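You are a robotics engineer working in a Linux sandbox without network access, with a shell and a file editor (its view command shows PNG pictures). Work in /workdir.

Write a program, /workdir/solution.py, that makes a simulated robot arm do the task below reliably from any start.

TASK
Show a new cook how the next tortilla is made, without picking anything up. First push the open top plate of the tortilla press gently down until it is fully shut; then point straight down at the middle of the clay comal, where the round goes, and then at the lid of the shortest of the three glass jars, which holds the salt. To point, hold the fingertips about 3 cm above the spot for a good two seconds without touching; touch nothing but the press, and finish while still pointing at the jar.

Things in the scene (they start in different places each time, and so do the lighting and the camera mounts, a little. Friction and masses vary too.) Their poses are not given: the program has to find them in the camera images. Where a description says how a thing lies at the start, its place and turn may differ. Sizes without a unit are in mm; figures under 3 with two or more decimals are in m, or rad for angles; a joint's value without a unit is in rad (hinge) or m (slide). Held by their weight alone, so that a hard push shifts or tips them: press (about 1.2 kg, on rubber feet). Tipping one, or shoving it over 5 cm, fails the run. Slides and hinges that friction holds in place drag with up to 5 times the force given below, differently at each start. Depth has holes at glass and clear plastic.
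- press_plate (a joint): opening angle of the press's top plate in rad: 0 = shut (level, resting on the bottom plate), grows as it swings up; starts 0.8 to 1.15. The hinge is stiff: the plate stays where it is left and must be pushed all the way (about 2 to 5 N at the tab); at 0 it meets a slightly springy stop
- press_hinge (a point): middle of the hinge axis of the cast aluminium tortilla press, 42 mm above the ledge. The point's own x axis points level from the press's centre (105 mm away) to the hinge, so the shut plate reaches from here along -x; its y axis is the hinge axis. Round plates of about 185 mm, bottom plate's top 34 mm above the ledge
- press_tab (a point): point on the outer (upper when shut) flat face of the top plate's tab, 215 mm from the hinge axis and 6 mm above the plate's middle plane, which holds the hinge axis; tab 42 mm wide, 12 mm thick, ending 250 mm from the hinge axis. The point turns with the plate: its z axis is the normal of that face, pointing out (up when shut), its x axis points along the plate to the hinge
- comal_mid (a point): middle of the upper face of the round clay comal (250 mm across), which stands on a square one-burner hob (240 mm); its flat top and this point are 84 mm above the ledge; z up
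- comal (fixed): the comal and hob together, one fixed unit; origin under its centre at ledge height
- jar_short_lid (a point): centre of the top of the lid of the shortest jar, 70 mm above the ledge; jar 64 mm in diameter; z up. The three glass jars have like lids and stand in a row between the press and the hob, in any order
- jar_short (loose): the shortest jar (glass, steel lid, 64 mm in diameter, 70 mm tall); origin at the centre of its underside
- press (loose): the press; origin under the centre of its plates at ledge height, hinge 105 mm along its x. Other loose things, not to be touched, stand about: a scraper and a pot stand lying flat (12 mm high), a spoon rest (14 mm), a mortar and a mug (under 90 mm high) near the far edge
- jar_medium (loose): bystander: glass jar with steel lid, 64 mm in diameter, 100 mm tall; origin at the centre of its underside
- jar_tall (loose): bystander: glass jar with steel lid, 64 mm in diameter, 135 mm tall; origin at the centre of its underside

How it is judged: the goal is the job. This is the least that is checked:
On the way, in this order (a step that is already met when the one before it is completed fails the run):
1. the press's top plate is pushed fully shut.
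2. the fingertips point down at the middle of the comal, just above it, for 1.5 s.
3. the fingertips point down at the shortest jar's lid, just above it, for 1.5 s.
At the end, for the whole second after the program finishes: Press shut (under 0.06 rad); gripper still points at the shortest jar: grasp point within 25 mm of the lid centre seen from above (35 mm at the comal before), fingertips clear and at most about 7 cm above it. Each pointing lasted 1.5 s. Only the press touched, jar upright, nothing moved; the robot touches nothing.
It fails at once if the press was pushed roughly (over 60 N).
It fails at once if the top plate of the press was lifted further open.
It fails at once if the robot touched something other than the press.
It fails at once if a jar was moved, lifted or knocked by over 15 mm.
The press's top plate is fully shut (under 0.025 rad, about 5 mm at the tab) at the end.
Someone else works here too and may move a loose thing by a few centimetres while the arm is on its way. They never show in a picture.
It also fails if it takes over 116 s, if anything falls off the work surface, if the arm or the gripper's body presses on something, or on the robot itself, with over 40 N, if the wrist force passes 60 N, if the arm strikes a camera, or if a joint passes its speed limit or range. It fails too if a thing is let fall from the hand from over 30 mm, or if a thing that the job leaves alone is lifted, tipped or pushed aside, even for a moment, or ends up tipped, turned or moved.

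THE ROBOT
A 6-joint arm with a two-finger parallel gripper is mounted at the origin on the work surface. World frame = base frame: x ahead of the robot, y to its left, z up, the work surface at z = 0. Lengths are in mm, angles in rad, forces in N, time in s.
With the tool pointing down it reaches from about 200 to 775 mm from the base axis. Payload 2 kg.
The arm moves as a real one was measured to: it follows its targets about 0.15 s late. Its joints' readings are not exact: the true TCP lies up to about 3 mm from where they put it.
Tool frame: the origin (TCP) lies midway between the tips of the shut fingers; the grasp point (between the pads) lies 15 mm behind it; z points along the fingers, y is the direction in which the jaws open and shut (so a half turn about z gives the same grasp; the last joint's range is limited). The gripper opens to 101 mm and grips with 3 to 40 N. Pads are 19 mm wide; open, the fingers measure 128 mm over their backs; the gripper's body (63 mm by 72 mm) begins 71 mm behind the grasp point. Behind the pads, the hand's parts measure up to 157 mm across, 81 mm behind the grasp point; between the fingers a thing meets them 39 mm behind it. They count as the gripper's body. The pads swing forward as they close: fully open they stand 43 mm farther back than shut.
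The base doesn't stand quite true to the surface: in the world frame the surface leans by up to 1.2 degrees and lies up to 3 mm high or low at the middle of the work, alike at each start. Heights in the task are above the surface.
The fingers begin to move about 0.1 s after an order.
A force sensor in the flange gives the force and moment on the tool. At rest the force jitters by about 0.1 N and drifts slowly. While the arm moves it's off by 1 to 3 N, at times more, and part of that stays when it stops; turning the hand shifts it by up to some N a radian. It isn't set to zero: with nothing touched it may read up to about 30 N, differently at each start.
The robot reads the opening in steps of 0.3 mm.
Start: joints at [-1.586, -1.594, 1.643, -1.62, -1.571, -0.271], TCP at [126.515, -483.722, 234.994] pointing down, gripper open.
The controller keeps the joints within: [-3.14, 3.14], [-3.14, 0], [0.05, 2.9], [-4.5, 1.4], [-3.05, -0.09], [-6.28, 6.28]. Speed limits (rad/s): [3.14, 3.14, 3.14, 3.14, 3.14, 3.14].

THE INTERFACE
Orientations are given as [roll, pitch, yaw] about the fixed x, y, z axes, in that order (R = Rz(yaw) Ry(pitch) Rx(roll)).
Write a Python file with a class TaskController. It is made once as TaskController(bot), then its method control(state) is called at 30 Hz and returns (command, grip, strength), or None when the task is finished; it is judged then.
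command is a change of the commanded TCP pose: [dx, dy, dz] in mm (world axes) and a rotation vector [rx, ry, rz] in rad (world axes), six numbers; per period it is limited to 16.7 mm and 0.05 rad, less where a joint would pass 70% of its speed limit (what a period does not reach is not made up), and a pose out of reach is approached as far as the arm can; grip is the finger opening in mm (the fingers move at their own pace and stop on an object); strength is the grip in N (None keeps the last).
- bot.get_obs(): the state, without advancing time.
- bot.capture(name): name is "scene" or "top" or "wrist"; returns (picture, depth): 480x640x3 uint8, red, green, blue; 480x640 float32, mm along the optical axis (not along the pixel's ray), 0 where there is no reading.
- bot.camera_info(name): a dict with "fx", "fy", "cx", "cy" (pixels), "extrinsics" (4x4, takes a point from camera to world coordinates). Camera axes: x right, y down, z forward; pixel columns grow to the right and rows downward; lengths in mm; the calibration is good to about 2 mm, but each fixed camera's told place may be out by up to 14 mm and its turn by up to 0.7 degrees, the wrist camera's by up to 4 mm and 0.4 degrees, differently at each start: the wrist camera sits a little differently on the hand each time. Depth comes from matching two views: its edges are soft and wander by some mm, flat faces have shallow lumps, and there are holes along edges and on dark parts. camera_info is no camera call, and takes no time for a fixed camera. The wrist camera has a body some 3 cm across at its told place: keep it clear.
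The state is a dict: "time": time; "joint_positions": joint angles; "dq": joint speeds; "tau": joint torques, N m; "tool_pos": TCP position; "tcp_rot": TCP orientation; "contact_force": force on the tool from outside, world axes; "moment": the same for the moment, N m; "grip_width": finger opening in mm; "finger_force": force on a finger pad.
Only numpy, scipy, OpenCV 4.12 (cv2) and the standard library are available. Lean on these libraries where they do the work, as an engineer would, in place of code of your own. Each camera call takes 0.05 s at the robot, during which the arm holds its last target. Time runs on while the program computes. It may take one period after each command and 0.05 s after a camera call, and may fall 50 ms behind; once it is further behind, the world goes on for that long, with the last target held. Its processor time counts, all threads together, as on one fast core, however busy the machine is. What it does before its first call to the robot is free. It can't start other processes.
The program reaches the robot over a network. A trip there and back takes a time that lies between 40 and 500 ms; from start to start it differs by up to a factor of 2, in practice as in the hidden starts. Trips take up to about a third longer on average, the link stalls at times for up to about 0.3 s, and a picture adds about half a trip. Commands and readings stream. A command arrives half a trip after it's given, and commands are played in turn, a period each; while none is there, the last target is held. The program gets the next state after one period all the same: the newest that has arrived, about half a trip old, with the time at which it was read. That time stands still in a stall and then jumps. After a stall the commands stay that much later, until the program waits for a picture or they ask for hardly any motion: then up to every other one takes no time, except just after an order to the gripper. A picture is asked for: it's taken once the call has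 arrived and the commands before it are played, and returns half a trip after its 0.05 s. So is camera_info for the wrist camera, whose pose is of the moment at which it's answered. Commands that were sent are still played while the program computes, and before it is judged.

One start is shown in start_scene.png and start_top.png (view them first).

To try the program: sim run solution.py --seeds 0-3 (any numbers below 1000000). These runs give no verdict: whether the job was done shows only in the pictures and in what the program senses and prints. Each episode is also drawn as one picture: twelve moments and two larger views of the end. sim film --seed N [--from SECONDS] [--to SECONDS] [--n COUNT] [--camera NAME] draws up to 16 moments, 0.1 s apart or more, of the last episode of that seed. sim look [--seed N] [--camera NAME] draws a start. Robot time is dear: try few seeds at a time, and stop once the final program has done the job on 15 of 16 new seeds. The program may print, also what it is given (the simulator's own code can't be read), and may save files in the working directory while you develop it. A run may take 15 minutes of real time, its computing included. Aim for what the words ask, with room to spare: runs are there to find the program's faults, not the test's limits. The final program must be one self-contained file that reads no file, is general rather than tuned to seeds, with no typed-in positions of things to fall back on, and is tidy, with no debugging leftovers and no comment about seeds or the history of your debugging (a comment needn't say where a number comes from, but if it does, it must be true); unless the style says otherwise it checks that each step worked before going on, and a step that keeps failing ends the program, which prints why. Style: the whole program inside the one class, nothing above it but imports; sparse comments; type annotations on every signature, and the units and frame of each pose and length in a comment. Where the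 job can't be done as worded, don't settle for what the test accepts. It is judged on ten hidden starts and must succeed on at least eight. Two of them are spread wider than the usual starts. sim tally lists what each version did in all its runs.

View /workdir/start_scene.png

View /workdir/start_top.png

```bash
cd /workdir; ls -la; sim --help; sim run --help; sim look --help; sim film --help; nproc; python3 -V; python3 -c "import matplotlib; print(matplotlib.__version__)"
```

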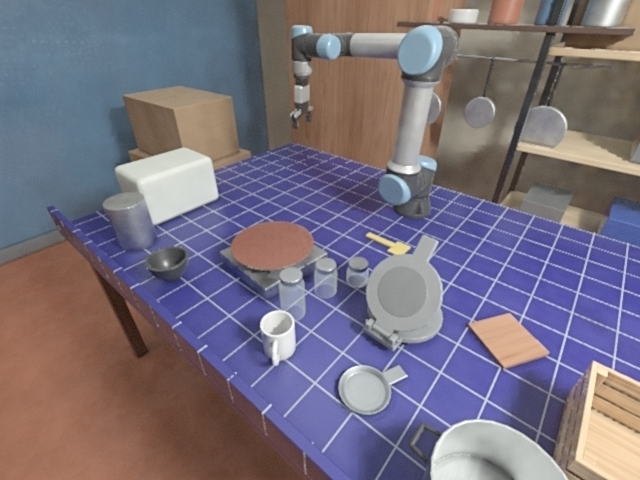

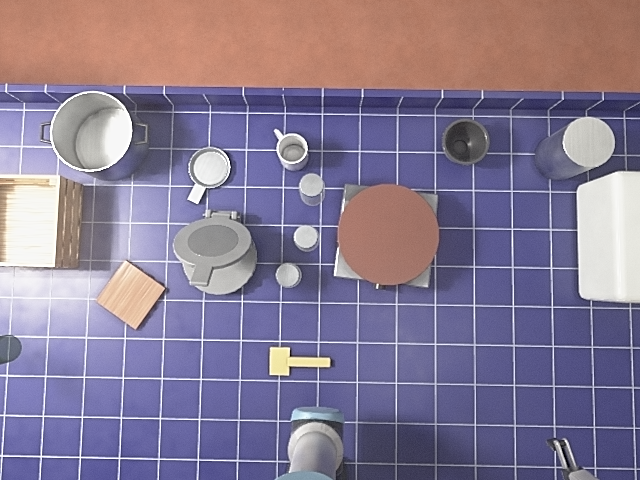

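```text
total 884
drwxr-xr-x  3 agent agent   4096 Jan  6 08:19 .
drwxr-xr-x 23 root  root    4096 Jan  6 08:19 ..
drwxr-xr-x  2 agent agent   4096 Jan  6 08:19 pics
-rw-r--r--  1 agent agent 452385 Jan  1  1970 start_scene.png
-rw-r--r--  1 agent agent 437746 Jan  1  1970 start_top.png
usage: sim [-h] {run,look,film,tally} ...

positional arguments:
  {run,look,film,tally}

options:
  -h, --help            show this help message and exit
usage: sim run [-h] [--seeds SEEDS] [--film] program

positional arguments:
  program

options:
  -h, --help     show this help message and exit
  --seeds SEEDS
  --film
usage: sim look [-h] [--seed SEED] [--camera CAMERA]

options:
  -h, --help       show this help message and exit
  --seed SEED
  --camera CAMERA
usage: sim film [-h] [--seed SEED] [--from START] [--to STOP] [--n N]
                [--camera CAMERA]

options:
  -h, --help       show this help message and exit
  --seed SEED
  --from START
  --to STOP
  --n N
  --camera CAMERA
4
Python 3.13.15
Traceback (most recent call last):
  File "<string>", line 1, in <module>
    import matplotlib; print(matplotlib.__version__)
    ^^^^^^^^^^^^^^^^^
ModuleNotFoundError: No module named 'matplotlib'
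```

```bash
cd /workdir; for s in 1 2 3 4 5 6; do sim look --seed $s --camera top; done; sim look --seed 1 --camera wrist;  sim look --seed 1 --camera scene; ls pics; sim tally
```

```text
picture: /workdir/pics/look_1.png
picture: /workdir/pics/look_2.png
picture: /workdir/pics/look_3.png
picture: /workdir/pics/look_4.png
picture: /workdir/pics/look_5.png
picture: /workdir/pics/look_6.png
picture: /workdir/pics/look_7.png
picture: /workdir/pics/look_8.png
look_1.png
look_2.png
look_3.png
look_4.png
look_5.png
look_6.png
look_7.png
look_8.png
no runs yet
```

```bash
cd /workdir; python3 -c "
import cv2,numpy as np
im=[cv2.imread(f'pics/look_{i}.png') for i in range(1,9)]
print([i.shape for i in im])
cv2.imwrite('m.png',np.vstack([np.hstack(im[i:i+2]) for i in range(0,8,2)]))"
```

View /workdir/m.png

```text
[(480, 640, 3), (480, 640, 3), (480, 640, 3), (480, 640, 3), (480, 640, 3), (480, 640, 3), (480, 640, 3), (480, 640, 3)]
```

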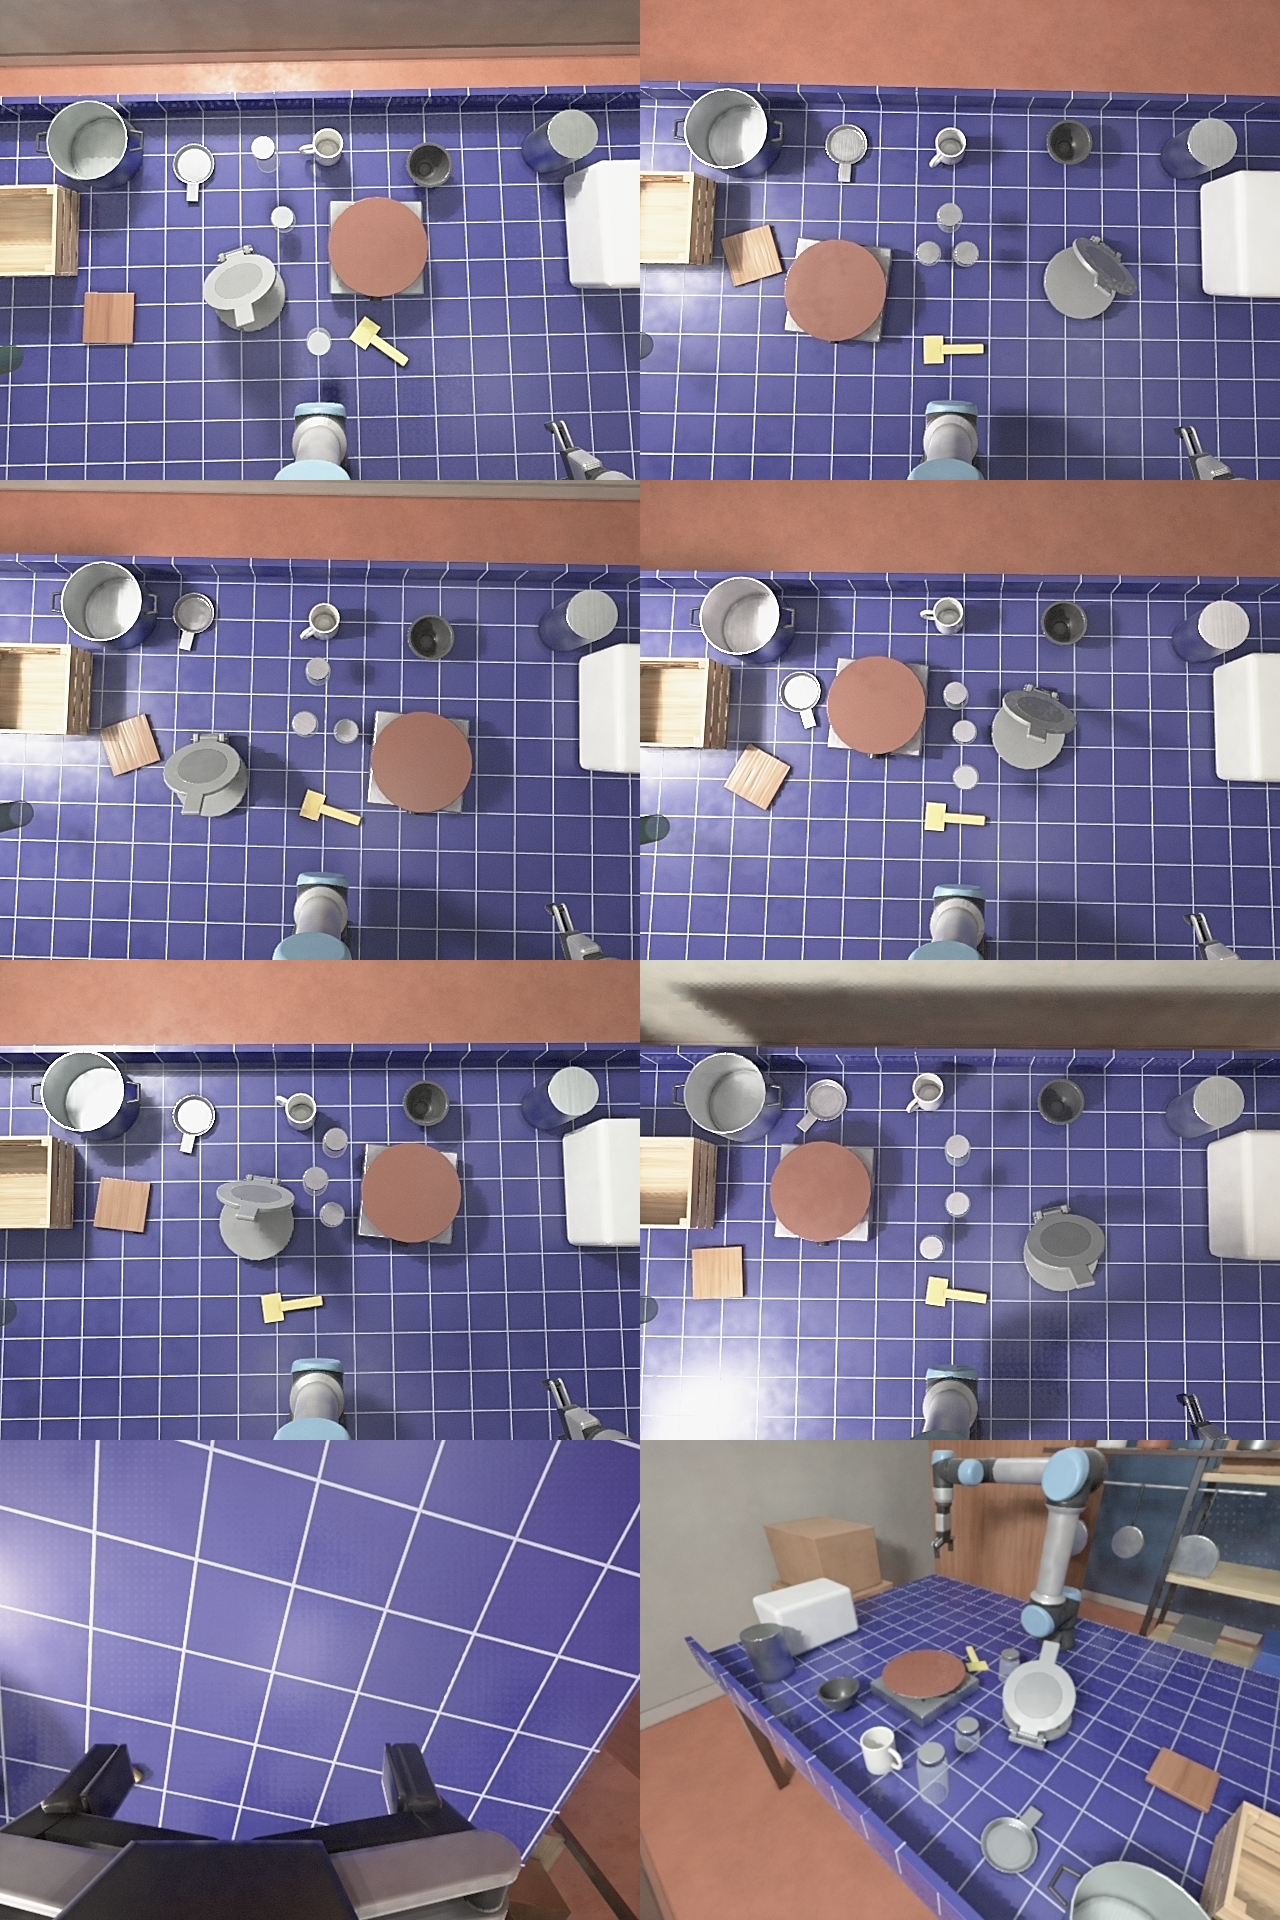

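```bash
cd /workdir; mkdir -p d; cat > grab.py <<'E'
import numpy as np, pickle, time, os
class TaskController:
    def __init__(s, bot): s.bot=bot
    def control(s, st):
        out={'state':st}
        for n in ('top','scene','wrist'):
            out[n]=(*s.bot.capture(n), s.bot.camera_info(n))
            print(n, s.bot.get_obs()['time'])
        k=len(os.listdir('/workdir/d'))
        pickle.dump(out,open(f'/workdir/d/g{k}.pkl','wb'))
        if k==0: print(st, [out[n][2] for n in ('top','scene','wrist')])
        return None
E
time sim run grab.py --seeds 0-5; ls d pics
```

```text
seed 0: ran (2.85 s)
  peaks (forces smoothed over 0.04 s; joint_speed as a share of its limit): {'wrist_N': 0.02, 'joint_speed': 0.0}
  printed:
    top 0.2667
    scene 0.7417
    wrist 1.425
seed 1: ran (3.16 s)
  peaks (forces smoothed over 0.04 s; joint_speed as a share of its limit): {'wrist_N': 0.03, 'joint_speed': 0.0}
  printed:
    top 0.35
    scene 0.825
    wrist 1.6833
seed 2: ran (3.17 s)
  peaks (forces smoothed over 0.04 s; joint_speed as a share of its limit): {'wrist_N': 0.03, 'joint_speed': 0.0}
  printed:
    top 0.3417
    scene 0.8917
    wrist 1.7167
seed 3: ran (3.13 s)
  peaks (forces smoothed over 0.04 s; joint_speed as a share of its limit): {'wrist_N': 0.03, 'joint_speed': 0.0}
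  printed:
    top 0.35
    scene 0.8667
    wrist 1.6667
    {'time': 0.0, 'joint_positions': array([-1.58628 , -1.593888,  1.6434  , -1.6203  , -1.57074 , -0.271296]), 'dq': array([-0.00079836,  0.00104598, -0.00051552,  0.00190833, -0.00110285,
           -0.00094296]), 'tau': array([ 1.33805829e-01, -2.09868679e+01, -2.25536568e+01, -2.42667662e+00,
            2.25206618e-02, -8.14257214e-04]), 'tool_pos': array([ 126.5444746 , -483.72102883,  234.98808741]), 'tcp_rot': array([-3.14153616e+00, -7.07223170e-06, -1.31498400e+00]), 'contact_force': array([4.51634486, 0.02061662, 0.49750844]), 'moment': array([-0.0121764 , -0.05634485,  0.04401368]), 'finger_force': 0.0, 'grip_width': 100.76400000000001} [{'fx': 504.85039603905716, 'fy': 504.85039603905716, 'cx': 317.21019757306516, 'cy': 238.2673492097018, 'extrinsics': array([[ 2.35826671e-02, -9.98893190e-01,  4.06970754e-02,
             5.14770636e+02],
           [-9.99622050e-01, -2.29854574e-02,  1.50806210e-02,
            -8.82929935e+00],
           [-1.41284887e-02, -4.10373353e-02, -9.99057718e-01,
             1.34771869e+03],
           [ 0.00000000e+00,  0.00000000e+00,  0.00000000e+00,
             1.00000000e+00]])}, {'fx': 333.37548915979505, 'fy': 333.37548915979505, 'cx': 326.03788194130397, 'cy': 234.88887573330112, 'extrinsics': array([[-6.66549862e-01,  4.29828519e-01, -6.09063812e-01,
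             1.14124875e+03],
           [ 7.45432561e-01,  3.91381917e-01, -5.39583628e-01,
             4.86244388e+02],
           [ 6.44813016e-03, -8.13675390e-01, -5.81283736e-01,
             6.71843125e+02],
           [ 0.00000000e+00,  0.00000000e+00,  0.00000000e+00,
             1.00000000e+00]])}, {'fx': 393.66983945544615, 'fy': 393.66983945544615, 'cx': 318.057617825854, 'cy': 235.9332718794913, 'extrinsics': array([[-9.67434330e-01, -2.29482665e-01, -1.06810688e-01,
             1.29558763e+02],
           [-2.53119392e-01,  8.79040326e-01,  4.04003316e-01,
            -5.80059468e+02],
           [ 1.17914444e-03,  4.17882534e-01, -9.08500301e-01,
             4.07882719e+02],
           [ 0.00000000e+00,  0.00000000e+00,  0.00000000e+00,
             1.00000000e+00]])}]
seed 4: ran (2.7 s)
  peaks (forces smoothed over 0.04 s; joint_speed as a share of its limit): {'wrist_N': 0.02, 'joint_speed': 0.0}
  printed:
    top 0.2583
    scene 0.65
    wrist 1.2833
seed 5: ran (3.05 s)
  peaks (forces smoothed over 0.04 s; joint_speed as a share of its limit): {'wrist_N': 0.03, 'joint_speed': 0.0}
  printed:
    top 0.3333
    scene 0.8
    wrist 1.5917
6 run
d:
g0.pkl
g1.pkl
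g2.pkl
g3.pkl
g4.pkl
g5.pkl

pics:
look_1.png
look_2.png
look_3.png
look_4.png
look_5.png
look_6.png
look_7.png
look_8.png

real	0m6.200s
user	0m0.024s
sys	0m0.000s
```

```bash
cd /workdir; cat > viz.py <<'E'
import numpy as np, cv2, pickle
def cloud(d,ci):
    v,u=np.mgrid[:480,:640]
    P=np.stack([(u-ci['cx'])/ci['fx']*d,(v-ci['cy'])/ci['fy']*d,d],-1)
    T=ci['extrinsics']; return P@T[:3,:3].T+T[:3,3]
def hcol(d,ci,lo=-20,hi=280):
    z=cloud(d,ci)[...,2]
    c=cv2.applyColorMap(np.clip((z-lo)/(hi-lo)*255,0,255).astype(np.uint8),cv2.COLORMAP_TURBO); c[d==0]=0
    return c
E
python3 -c "
from viz import *
rows=[]
for k in (0,1,2):
    g=pickle.load(open(f'd/g{k}.pkl','rb'))
    im,d,ci=g['top']
    f=lambda a:cv2.resize(a[100:380,130:530],None,fx=2,fy=2,interpolation=cv2.INTER_NEAREST)
    rows.append(np.hstack([f(im[...,::-1]),f(hcol(d,ci))]))
cv2.imwrite('m.png',np.vstack(rows))
g=pickle.load(open(f'd/g0.pkl','rb'))
cv2.imwrite('m2.png',np.vstack([np.hstack([g[n][0][...,::-1],hcol(*g[n][1:])]) for n in ('scene','wrist')]))
from scipy.spatial.transform import Rotation as R
st=g['state']; Rt=R.from_euler('xyz',st['tcp_rot']).as_matrix(); T=g['wrist'][2]['extrinsics']
print(Rt, Rt.T@T[:3,:3], Rt.T@(T[:3,3]-st['tool_pos']))
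"
```

View /workdir/m.png

View /workdir/m2.png

```text
[[ 2.53031384e-01 -9.67458069e-01  5.64489672e-05]
 [-9.67458071e-01 -2.53031384e-01  7.45368592e-06]
 [ 7.07223170e-06 -5.64980254e-05 -9.99999998e-01]] [[ 9.11594011e-05 -9.08498019e-01 -4.17889150e-01]
 [ 9.99999232e-01 -4.33543223e-04  1.16067261e-03]
 [-1.23564177e-03 -4.17888935e-01  9.08497282e-01]] [  93.96733267   21.45068276 -172.8951788 ]
```

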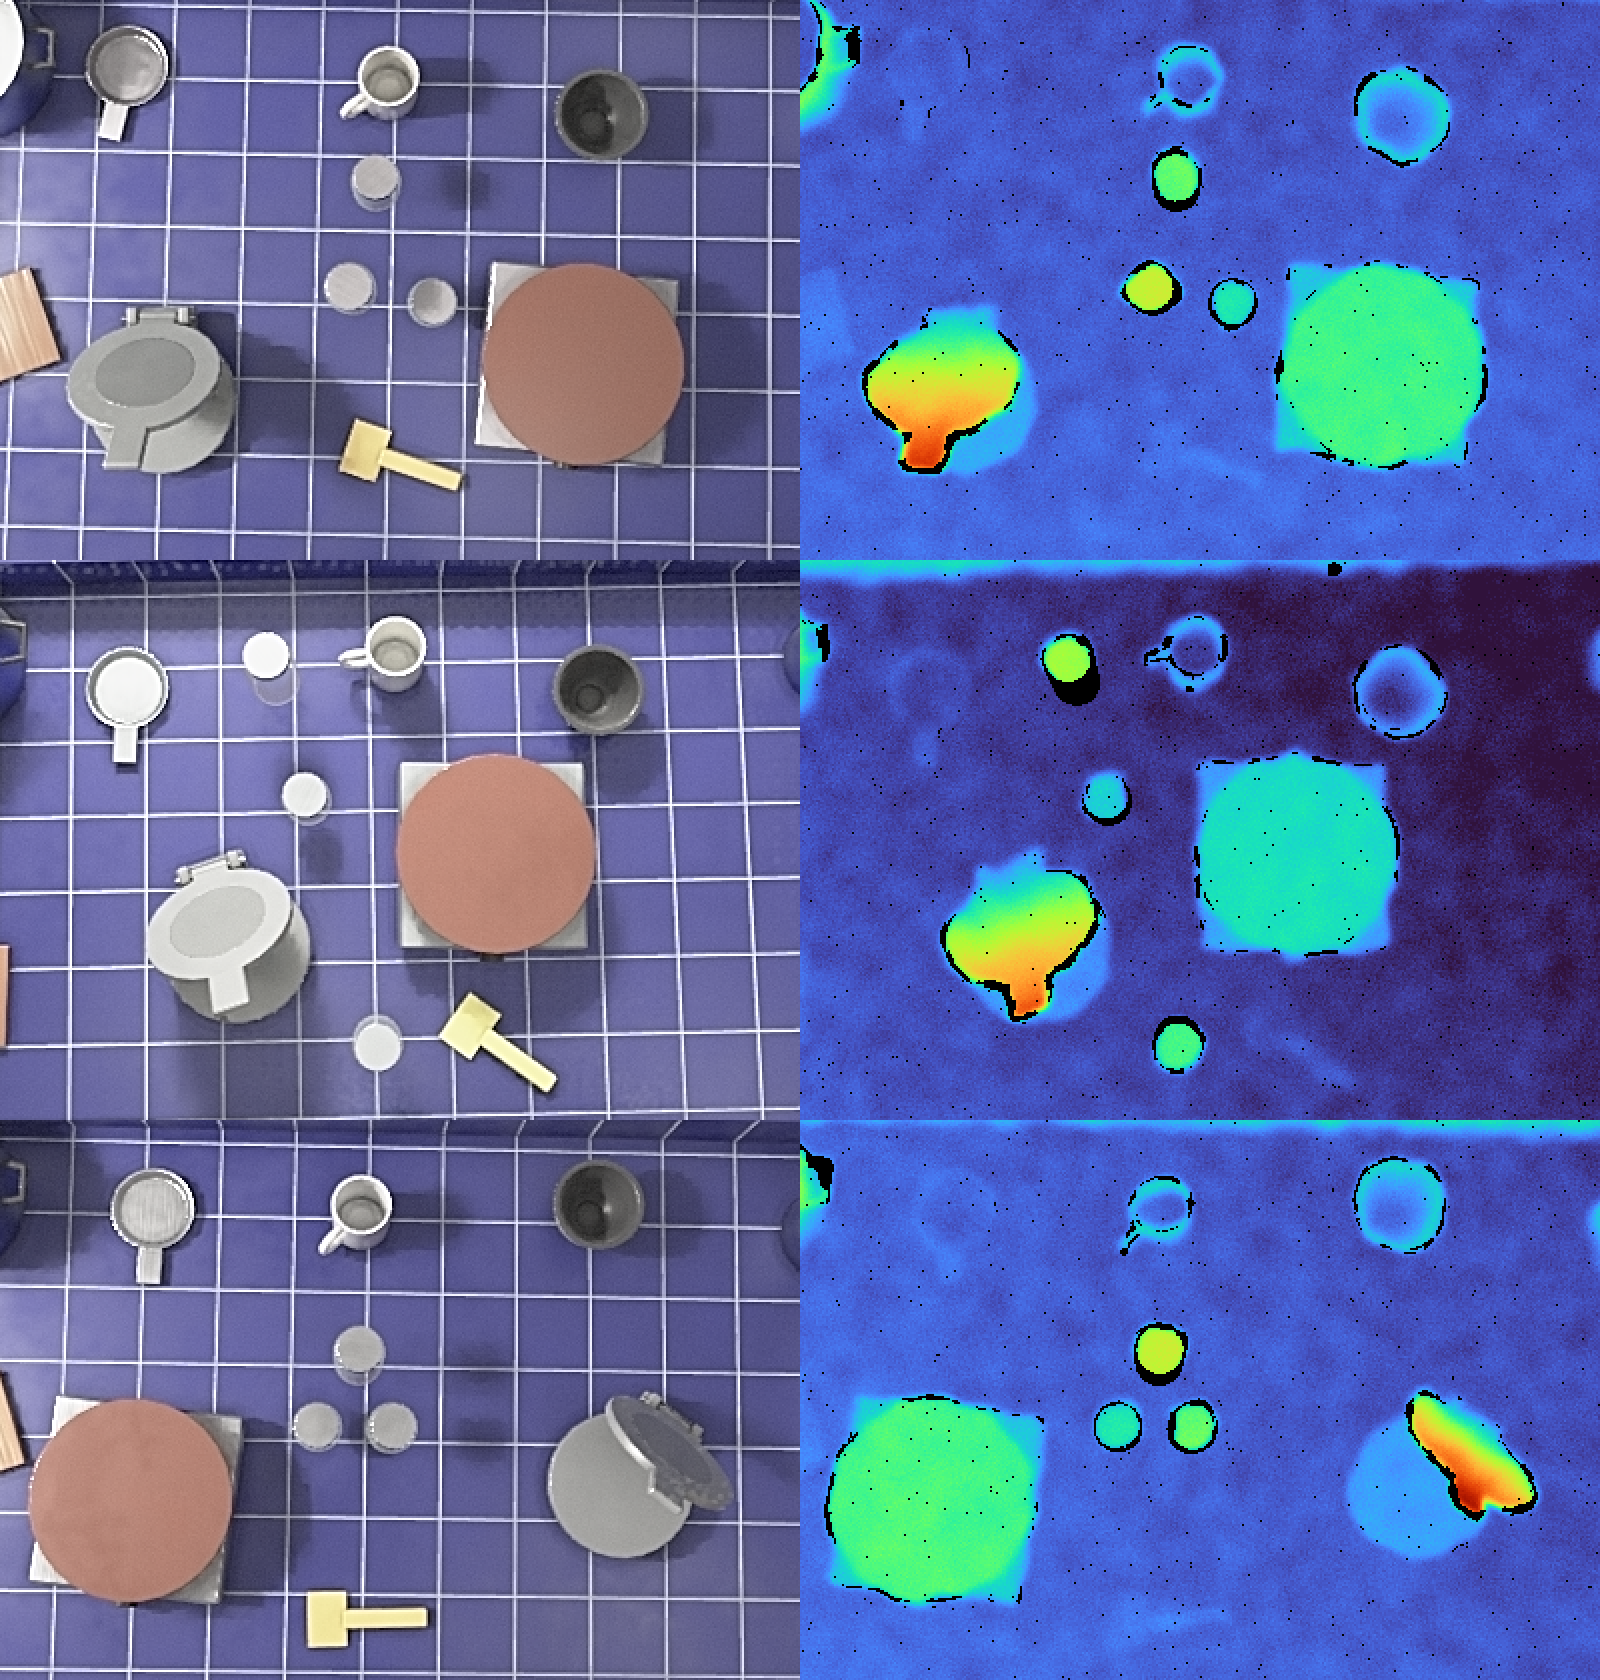

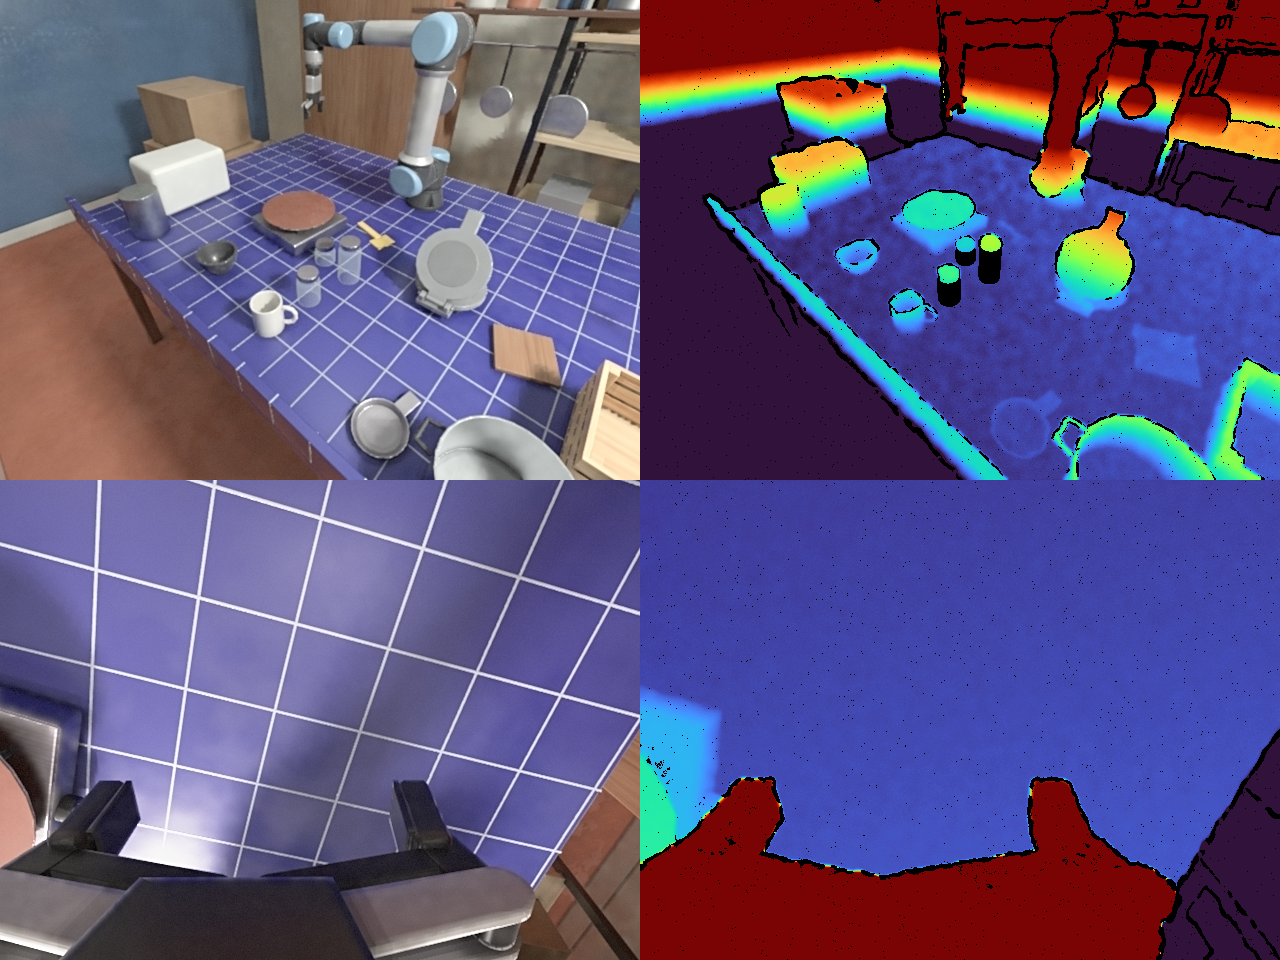

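```bash
cd /workdir; cat > an0.py <<'E'
from viz import *
from scipy import ndimage as ni
for k in range(6):
    g=pickle.load(open(f'd/g{k}.pkl','rb'))
    im,d,ci=g['top']; P=cloud(d,ci)
    ok=(d>0)&(abs(P[...,2])<45)&(P[...,0]>150)&(P[...,0]<850)
    Q=P[ok][::7]; A=np.c_[Q[:,:2],np.ones(len(Q))]; m=np.ones(len(Q),bool)
    for t in (20,10,6,4,4):
        c=np.linalg.lstsq(A[m],Q[m,2],rcond=None)[0]; m=abs(A@c-Q[:,2])<t
    print(k,c.round(4),np.std((A@c-Q[:,2])[m]))
    h=P[...,2]-P[...,:2]@c[:2]-c[2]; h[d==0]=-99
    L,n=ni.label(h>45)
    for i in range(1,n+1):
        q=P[L==i]; hh=h[L==i]
        if len(q)>60: print('   ',len(q),q[:,:2].mean(0).round(),np.ptp(q[:,:2],axis=0).round(),np.percentile(hh,[10,50,98]).round())
E
python3 an0.py
cat > ex1.py <<'E'
import numpy as np, pickle, os, cv2
from scipy.spatial.transform import Rotation as R
from scipy import ndimage as ni
def cloud(d,ci):
    v,u=np.mgrid[:480,:640]
    P=np.stack([(u-ci['cx'])/ci['fx']*d,(v-ci['cy'])/ci['fy']*d,d],-1)
    T=ci['extrinsics']; return P@T[:3,:3].T+T[:3,3]
class TaskController:
    def __init__(s, bot): s.bot=bot; s.g=s.run(); s.out={}
    def control(s, st):
        s.st=st
        c=next(s.g,None)
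        return None if c is None else (c,0.,20.)
    def go(s,p,yaw,T):
        n=int(T*30); d=np.r_[np.array(p)-s.p,0,0,yaw-s.yaw]
        for w in np.diff(.5-.5*np.cos(np.linspace(0,np.pi,n+1))): yield d*w
        s.p=np.array(p,float); s.yaw=yaw
    def snap(s,k):
        for _ in range(12): yield np.zeros(6)
        s.out[k]=(*s.bot.capture('wrist'),s.bot.camera_info('wrist')); st=s.bot.get_obs(); print(k,st['time'],st['tool_pos']-s.p,st['tcp_rot'][2]-s.yaw,st['contact_force'],st['grip_width'])
        s.out[k+'_st']=st
    def run(s):
        s.p=s.st['tool_pos'].copy(); s.yaw=s.st['tcp_rot'][2]
        im,d=s.bot.capture('top'); ci=s.bot.camera_info('top'); P=cloud(d,ci)
        r=np.hypot(P[...,0],P[...,1])
        m=(d>0)&(P[...,2]>170)&(P[...,2]<310)&(P[...,0]>300)&(r<760)&(abs(P[...,1])<520)
        c=np.median(P[m],0); print(c); a=np.arctan2(c[1],c[0]); u=np.array([np.cos(a),np.sin(a),0])
        yield from s.go([s.p[0],s.p[1],350],s.yaw,1)
        yield from s.go([450,-150,350],-.3,2)
        yield from s.go(np.r_[c[:2],350]-20*u,a,2)
        yield from s.snap('a')
        yield from s.go(np.r_[c[:2],300]+70*u,a,1.5)
        yield from s.snap('b')
        pickle.dump(s.out,open(f'/workdir/d/e{int(c[0])}.pkl','wb'))
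E
sim run ex1.py --seeds 1-2; ls d
```

```text
0 [-1.37000e-02  2.50000e-03  2.00888e+01] 2.126787123471686
    7956 [922. 162.] [ 241. 1660.] [ 51.  70. 103.]
    3010 [ 814. -614.] [133. 151.] [ 76. 155. 163.]
    153 [850.   3.] [34. 72.] [47. 54. 63.]
    648 [ 787. -279.] [122. 117.] [47. 55. 66.]
    106 [789.  13.] [28. 77.] [47. 52. 59.]
    2106 [644. 646.] [238. 225.] [ 55.  88. 117.]
    6587 [ 601. -682.] [313.  82.] [ 72. 165. 193.]
    414 [690.  11.] [66. 54.] [ 84.  96. 104.]
    406 [551.  40.] [55. 63.] [109. 132. 139.]
    8697 [ 463. -245.] [256. 261.] [63. 83. 90.]
    315 [536. -63.] [51. 49.] [54. 68. 75.]
    80 [516. 761.] [12. 78.] [52. 76. 88.]
    3750 [431. 280.] [186. 185.] [ 71. 135. 215.]
    2910 [175. -13.] [185. 130.] [188. 249. 424.]
    1169 [ 153. -485.] [148. 217.] [289. 380. 440.]
    1437 [204.  -0.] [176. 130.] [539. 574. 600.]
1 [-0.0159  0.0208  4.4197] 2.1315135163279217
    7160 [929. 120.] [ 218. 1680.] [ 51.  71. 103.]
    2767 [ 803. -588.] [116. 170.] [ 75. 156. 164.]
    1042 [785. 511.] [181. 155.] [ 53.  79. 103.]
    143 [853. -21.] [48. 68.] [47. 55. 65.]
    406 [797. 143.] [77. 64.] [104. 131. 138.]
    541 [ 770. -288.] [115. 114.] [47. 54. 66.]
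    108 [788. -13.] [32. 63.] [46. 50. 63.]
    8114 [ 592. -668.] [306. 131.] [ 81. 183. 195.]
    1928 [628. 671.] [238. 188.] [ 54.  89. 116.]
    8538 [ 552. -135.] [262. 256.] [64. 83. 91.]
    342 [634. 102.] [57. 49.] [57. 68. 77.]
    3578 [468. 199.] [199. 186.] [ 69. 132. 209.]
    423 [322.  16.] [60. 55.] [ 76.  98. 105.]
    3851 [175.  15.] [158. 140.] [191. 303. 581.]
    80 [ 174. -456.] [30. 35.] [280. 313. 330.]
    1156 [ 139. -457.] [102.  93.] [344. 411. 499.]
2 [-7.60000e-03  1.28000e-02  1.67031e+01] 2.133582917574846
    7394 [951. 114.] [ 215. 1677.] [ 51.  70. 103.]
    909 [811. 492.] [172. 189.] [ 54.  80. 105.]
    2787 [ 825. -603.] [157. 184.] [ 75. 156. 165.]
    674 [ 863. -305.] [118. 114.] [47. 55. 64.]
    122 [868.  17.] [37. 70.] [47. 55. 65.]
    118 [813.  20.] [24. 70.] [46. 54. 65.]
    8877 [ 611. -688.] [343. 204.] [ 78. 183. 195.]
    2099 [648. 651.] [232. 167.] [ 55.  88. 116.]
    422 [649.  12.] [58. 57.] [115. 132. 140.]
    1945 [ 528. -357.] [151. 164.] [ 74. 153. 246.]
    8810 [464. 287.] [258. 257.] [67. 83. 90.]
    364 [560.  64.] [54. 54.] [55. 69. 76.]
    363 [559. -31.] [56. 51.] [ 76.  95. 104.]
    63 [527. 749.] [10. 63.] [69. 76. 88.]
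    3680 [196.   3.] [ 95. 122.] [197. 319. 582.]
    1014 [ 163. -473.] [132. 189.] [295. 383. 450.]
3 [-0.0147  0.0126  5.9399] 2.121652454904001
    7429 [950. 111.] [ 220. 1653.] [ 51.  71. 105.]
    2862 [ 817. -610.] [127. 191.] [ 80. 156. 165.]
    912 [812. 490.] [166. 150.] [ 54.  81. 104.]
    145 [899.  -5.] [37. 67.] [47. 56. 67.]
    641 [ 840. -306.] [103. 121.] [48. 56. 66.]
    75 [839.  -0.] [19. 36.] [49. 56. 66.]
    8034 [ 603. -685.] [335. 143.] [ 79. 181. 196.]
    2037 [640. 646.] [237. 123.] [ 54.  89. 119.]
    100 [741. 761.] [24. 59.] [ 57.  87. 105.]
    377 [ 683. -123.] [65. 51.] [ 89. 101. 107.]
    338 [594. -17.] [49. 51.] [61. 70. 77.]
    8810 [482. 176.] [260. 262.] [69. 83. 91.]
    1475 [ 523. -402.] [131. 159.] [ 73. 157. 261.]
    424 [468. -25.] [54. 53.] [120. 134. 139.]
    3740 [187.   3.] [202. 124.] [196. 281. 566.]
    697 [ 155. -469.] [72. 55.] [355. 403. 437.]
4 [-0.0127  0.0108  2.2376] 2.129708311774716
    7161 [938. 115.] [ 213. 1659.] [ 52.  70. 102.]
    2854 [ 806. -608.] [124. 160.] [ 81. 155. 165.]
    1064 [805. 486.] [173. 158.] [ 53.  79. 103.]
    624 [ 828. -302.] [112. 110.] [47. 55. 65.]
    177 [829.  37.] [42. 87.] [49. 57. 67.]
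    115 [771.  28.] [29. 67.] [47. 55. 63.]
    8358 [ 591. -687.] [332. 157.] [ 78. 182. 194.]
    368 [717. -58.] [58. 57.] [ 83.  99. 104.]
    2049 [644. 650.] [245. 176.] [ 55.  89. 118.]
    8544 [ 583. -236.] [267. 260.] [62. 83. 90.]
    422 [621.  -4.] [73. 51.] [110. 135. 142.]
    2053 [578. 138.] [108. 195.] [ 75. 160. 259.]
    372 [536. -45.] [56. 53.] [56. 67. 76.]
    79 [519. 740.] [17. 56.] [52. 75. 86.]
    3932 [184.   6.] [136. 132.] [199. 318. 585.]
    1447 [ 142. -468.] [135. 102.] [322. 408. 505.]
5 [-0.0153  0.0116  6.3863] 2.1518377859882154
    7213 [929. 122.] [ 216. 1681.] [ 51.  69. 103.]
    920 [795. 488.] [171. 154.] [ 55.  82. 107.]
    159 [883.  47.] [39. 94.] [48. 57. 66.]
    662 [ 845. -270.] [116. 116.] [47. 54. 65.]
    2959 [ 797. -605.] [161. 171.] [ 76. 155. 164.]
    120 [831.  36.] [25. 73.] [48. 56. 64.]
    7347 [ 585. -672.] [311. 100.] [ 77. 173. 194.]
    8189 [617. 215.] [250. 258.] [62. 82. 89.]
    2065 [640. 657.] [229. 227.] [ 56.  88. 114.]
    382 [646.  19.] [60. 51.] [ 80.  98. 106.]
    2373 [ 595. -184.] [146. 174.] [ 74. 144. 239.]
    346 [553.  -5.] [54. 51.] [52. 65. 72.]
    109 [513. 777.] [16. 98.] [60. 82. 93.]
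    381 [443.  -8.] [52. 57.] [111. 132. 138.]
    3700 [176.   6.] [158. 124.] [196. 294. 577.]
    769 [ 149. -464.] [78. 53.] [301. 369. 427.]
seed 1: ran (10.78 s)
  peaks (forces smoothed over 0.04 s; joint_speed as a share of its limit): {'wrist_N': 0.64, 'joint_speed': 0.27}
  printed:
    [420.66063717 182.66715889 183.70426223]
    a 6.6083 [-0.02049854 -0.00749064 -0.01857693] 3.4126850399496256e-05 [ 1.68252875 -3.58709106 -4.10933783] -0.0
    b 9.3417 [-1.15715801e-02  5.65766815e-05  2.67083237e-02] -1.3874185161966146e-05 [ 1.15271159 -3.42563873 -3.8087995 ] -0.0
seed 2: ran (10.82 s)
  peaks (forces smoothed over 0.04 s; joint_speed as a share of its limit): {'wrist_N': 0.64, 'joint_speed': 0.27}
  printed:
    [ 504.27502157 -335.51240062  198.14361697]
    a 6.6 [-0.02605403 -0.02655315  0.02327223] -5.509017064775357e-05 [ -0.69911162  -2.27275618 -13.63183895] -0.0
    b 9.3667 [-0.01594488 -0.00290979  0.03608054] -1.9090326045301254e-05 [ -0.67947884  -2.42611612 -13.83703671] -0.0
seed 1 drawn, picture: /workdir/pics/film_8_1.png
seed 2 drawn, picture: /workdir/pics/film_8_2.png
2 run
e420.pkl
e504.pkl
g0.pkl
g1.pkl
g2.pkl
g3.pkl
g4.pkl
g5.pkl
```

```bash
cd /workdir; python3 -c "
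from viz import *
rows=[]
for f in ('e420','e504'):
    g=pickle.load(open(f'd/{f}.pkl','rb'))
    for k in 'ab':
        im,d,ci=g[k]; rows.append(np.hstack([im[...,::-1],hcol(d,ci)]))
cv2.imwrite('m.png',np.vstack(rows))"
```

View /workdir/m.png

View /workdir/pics/film_8_1.png

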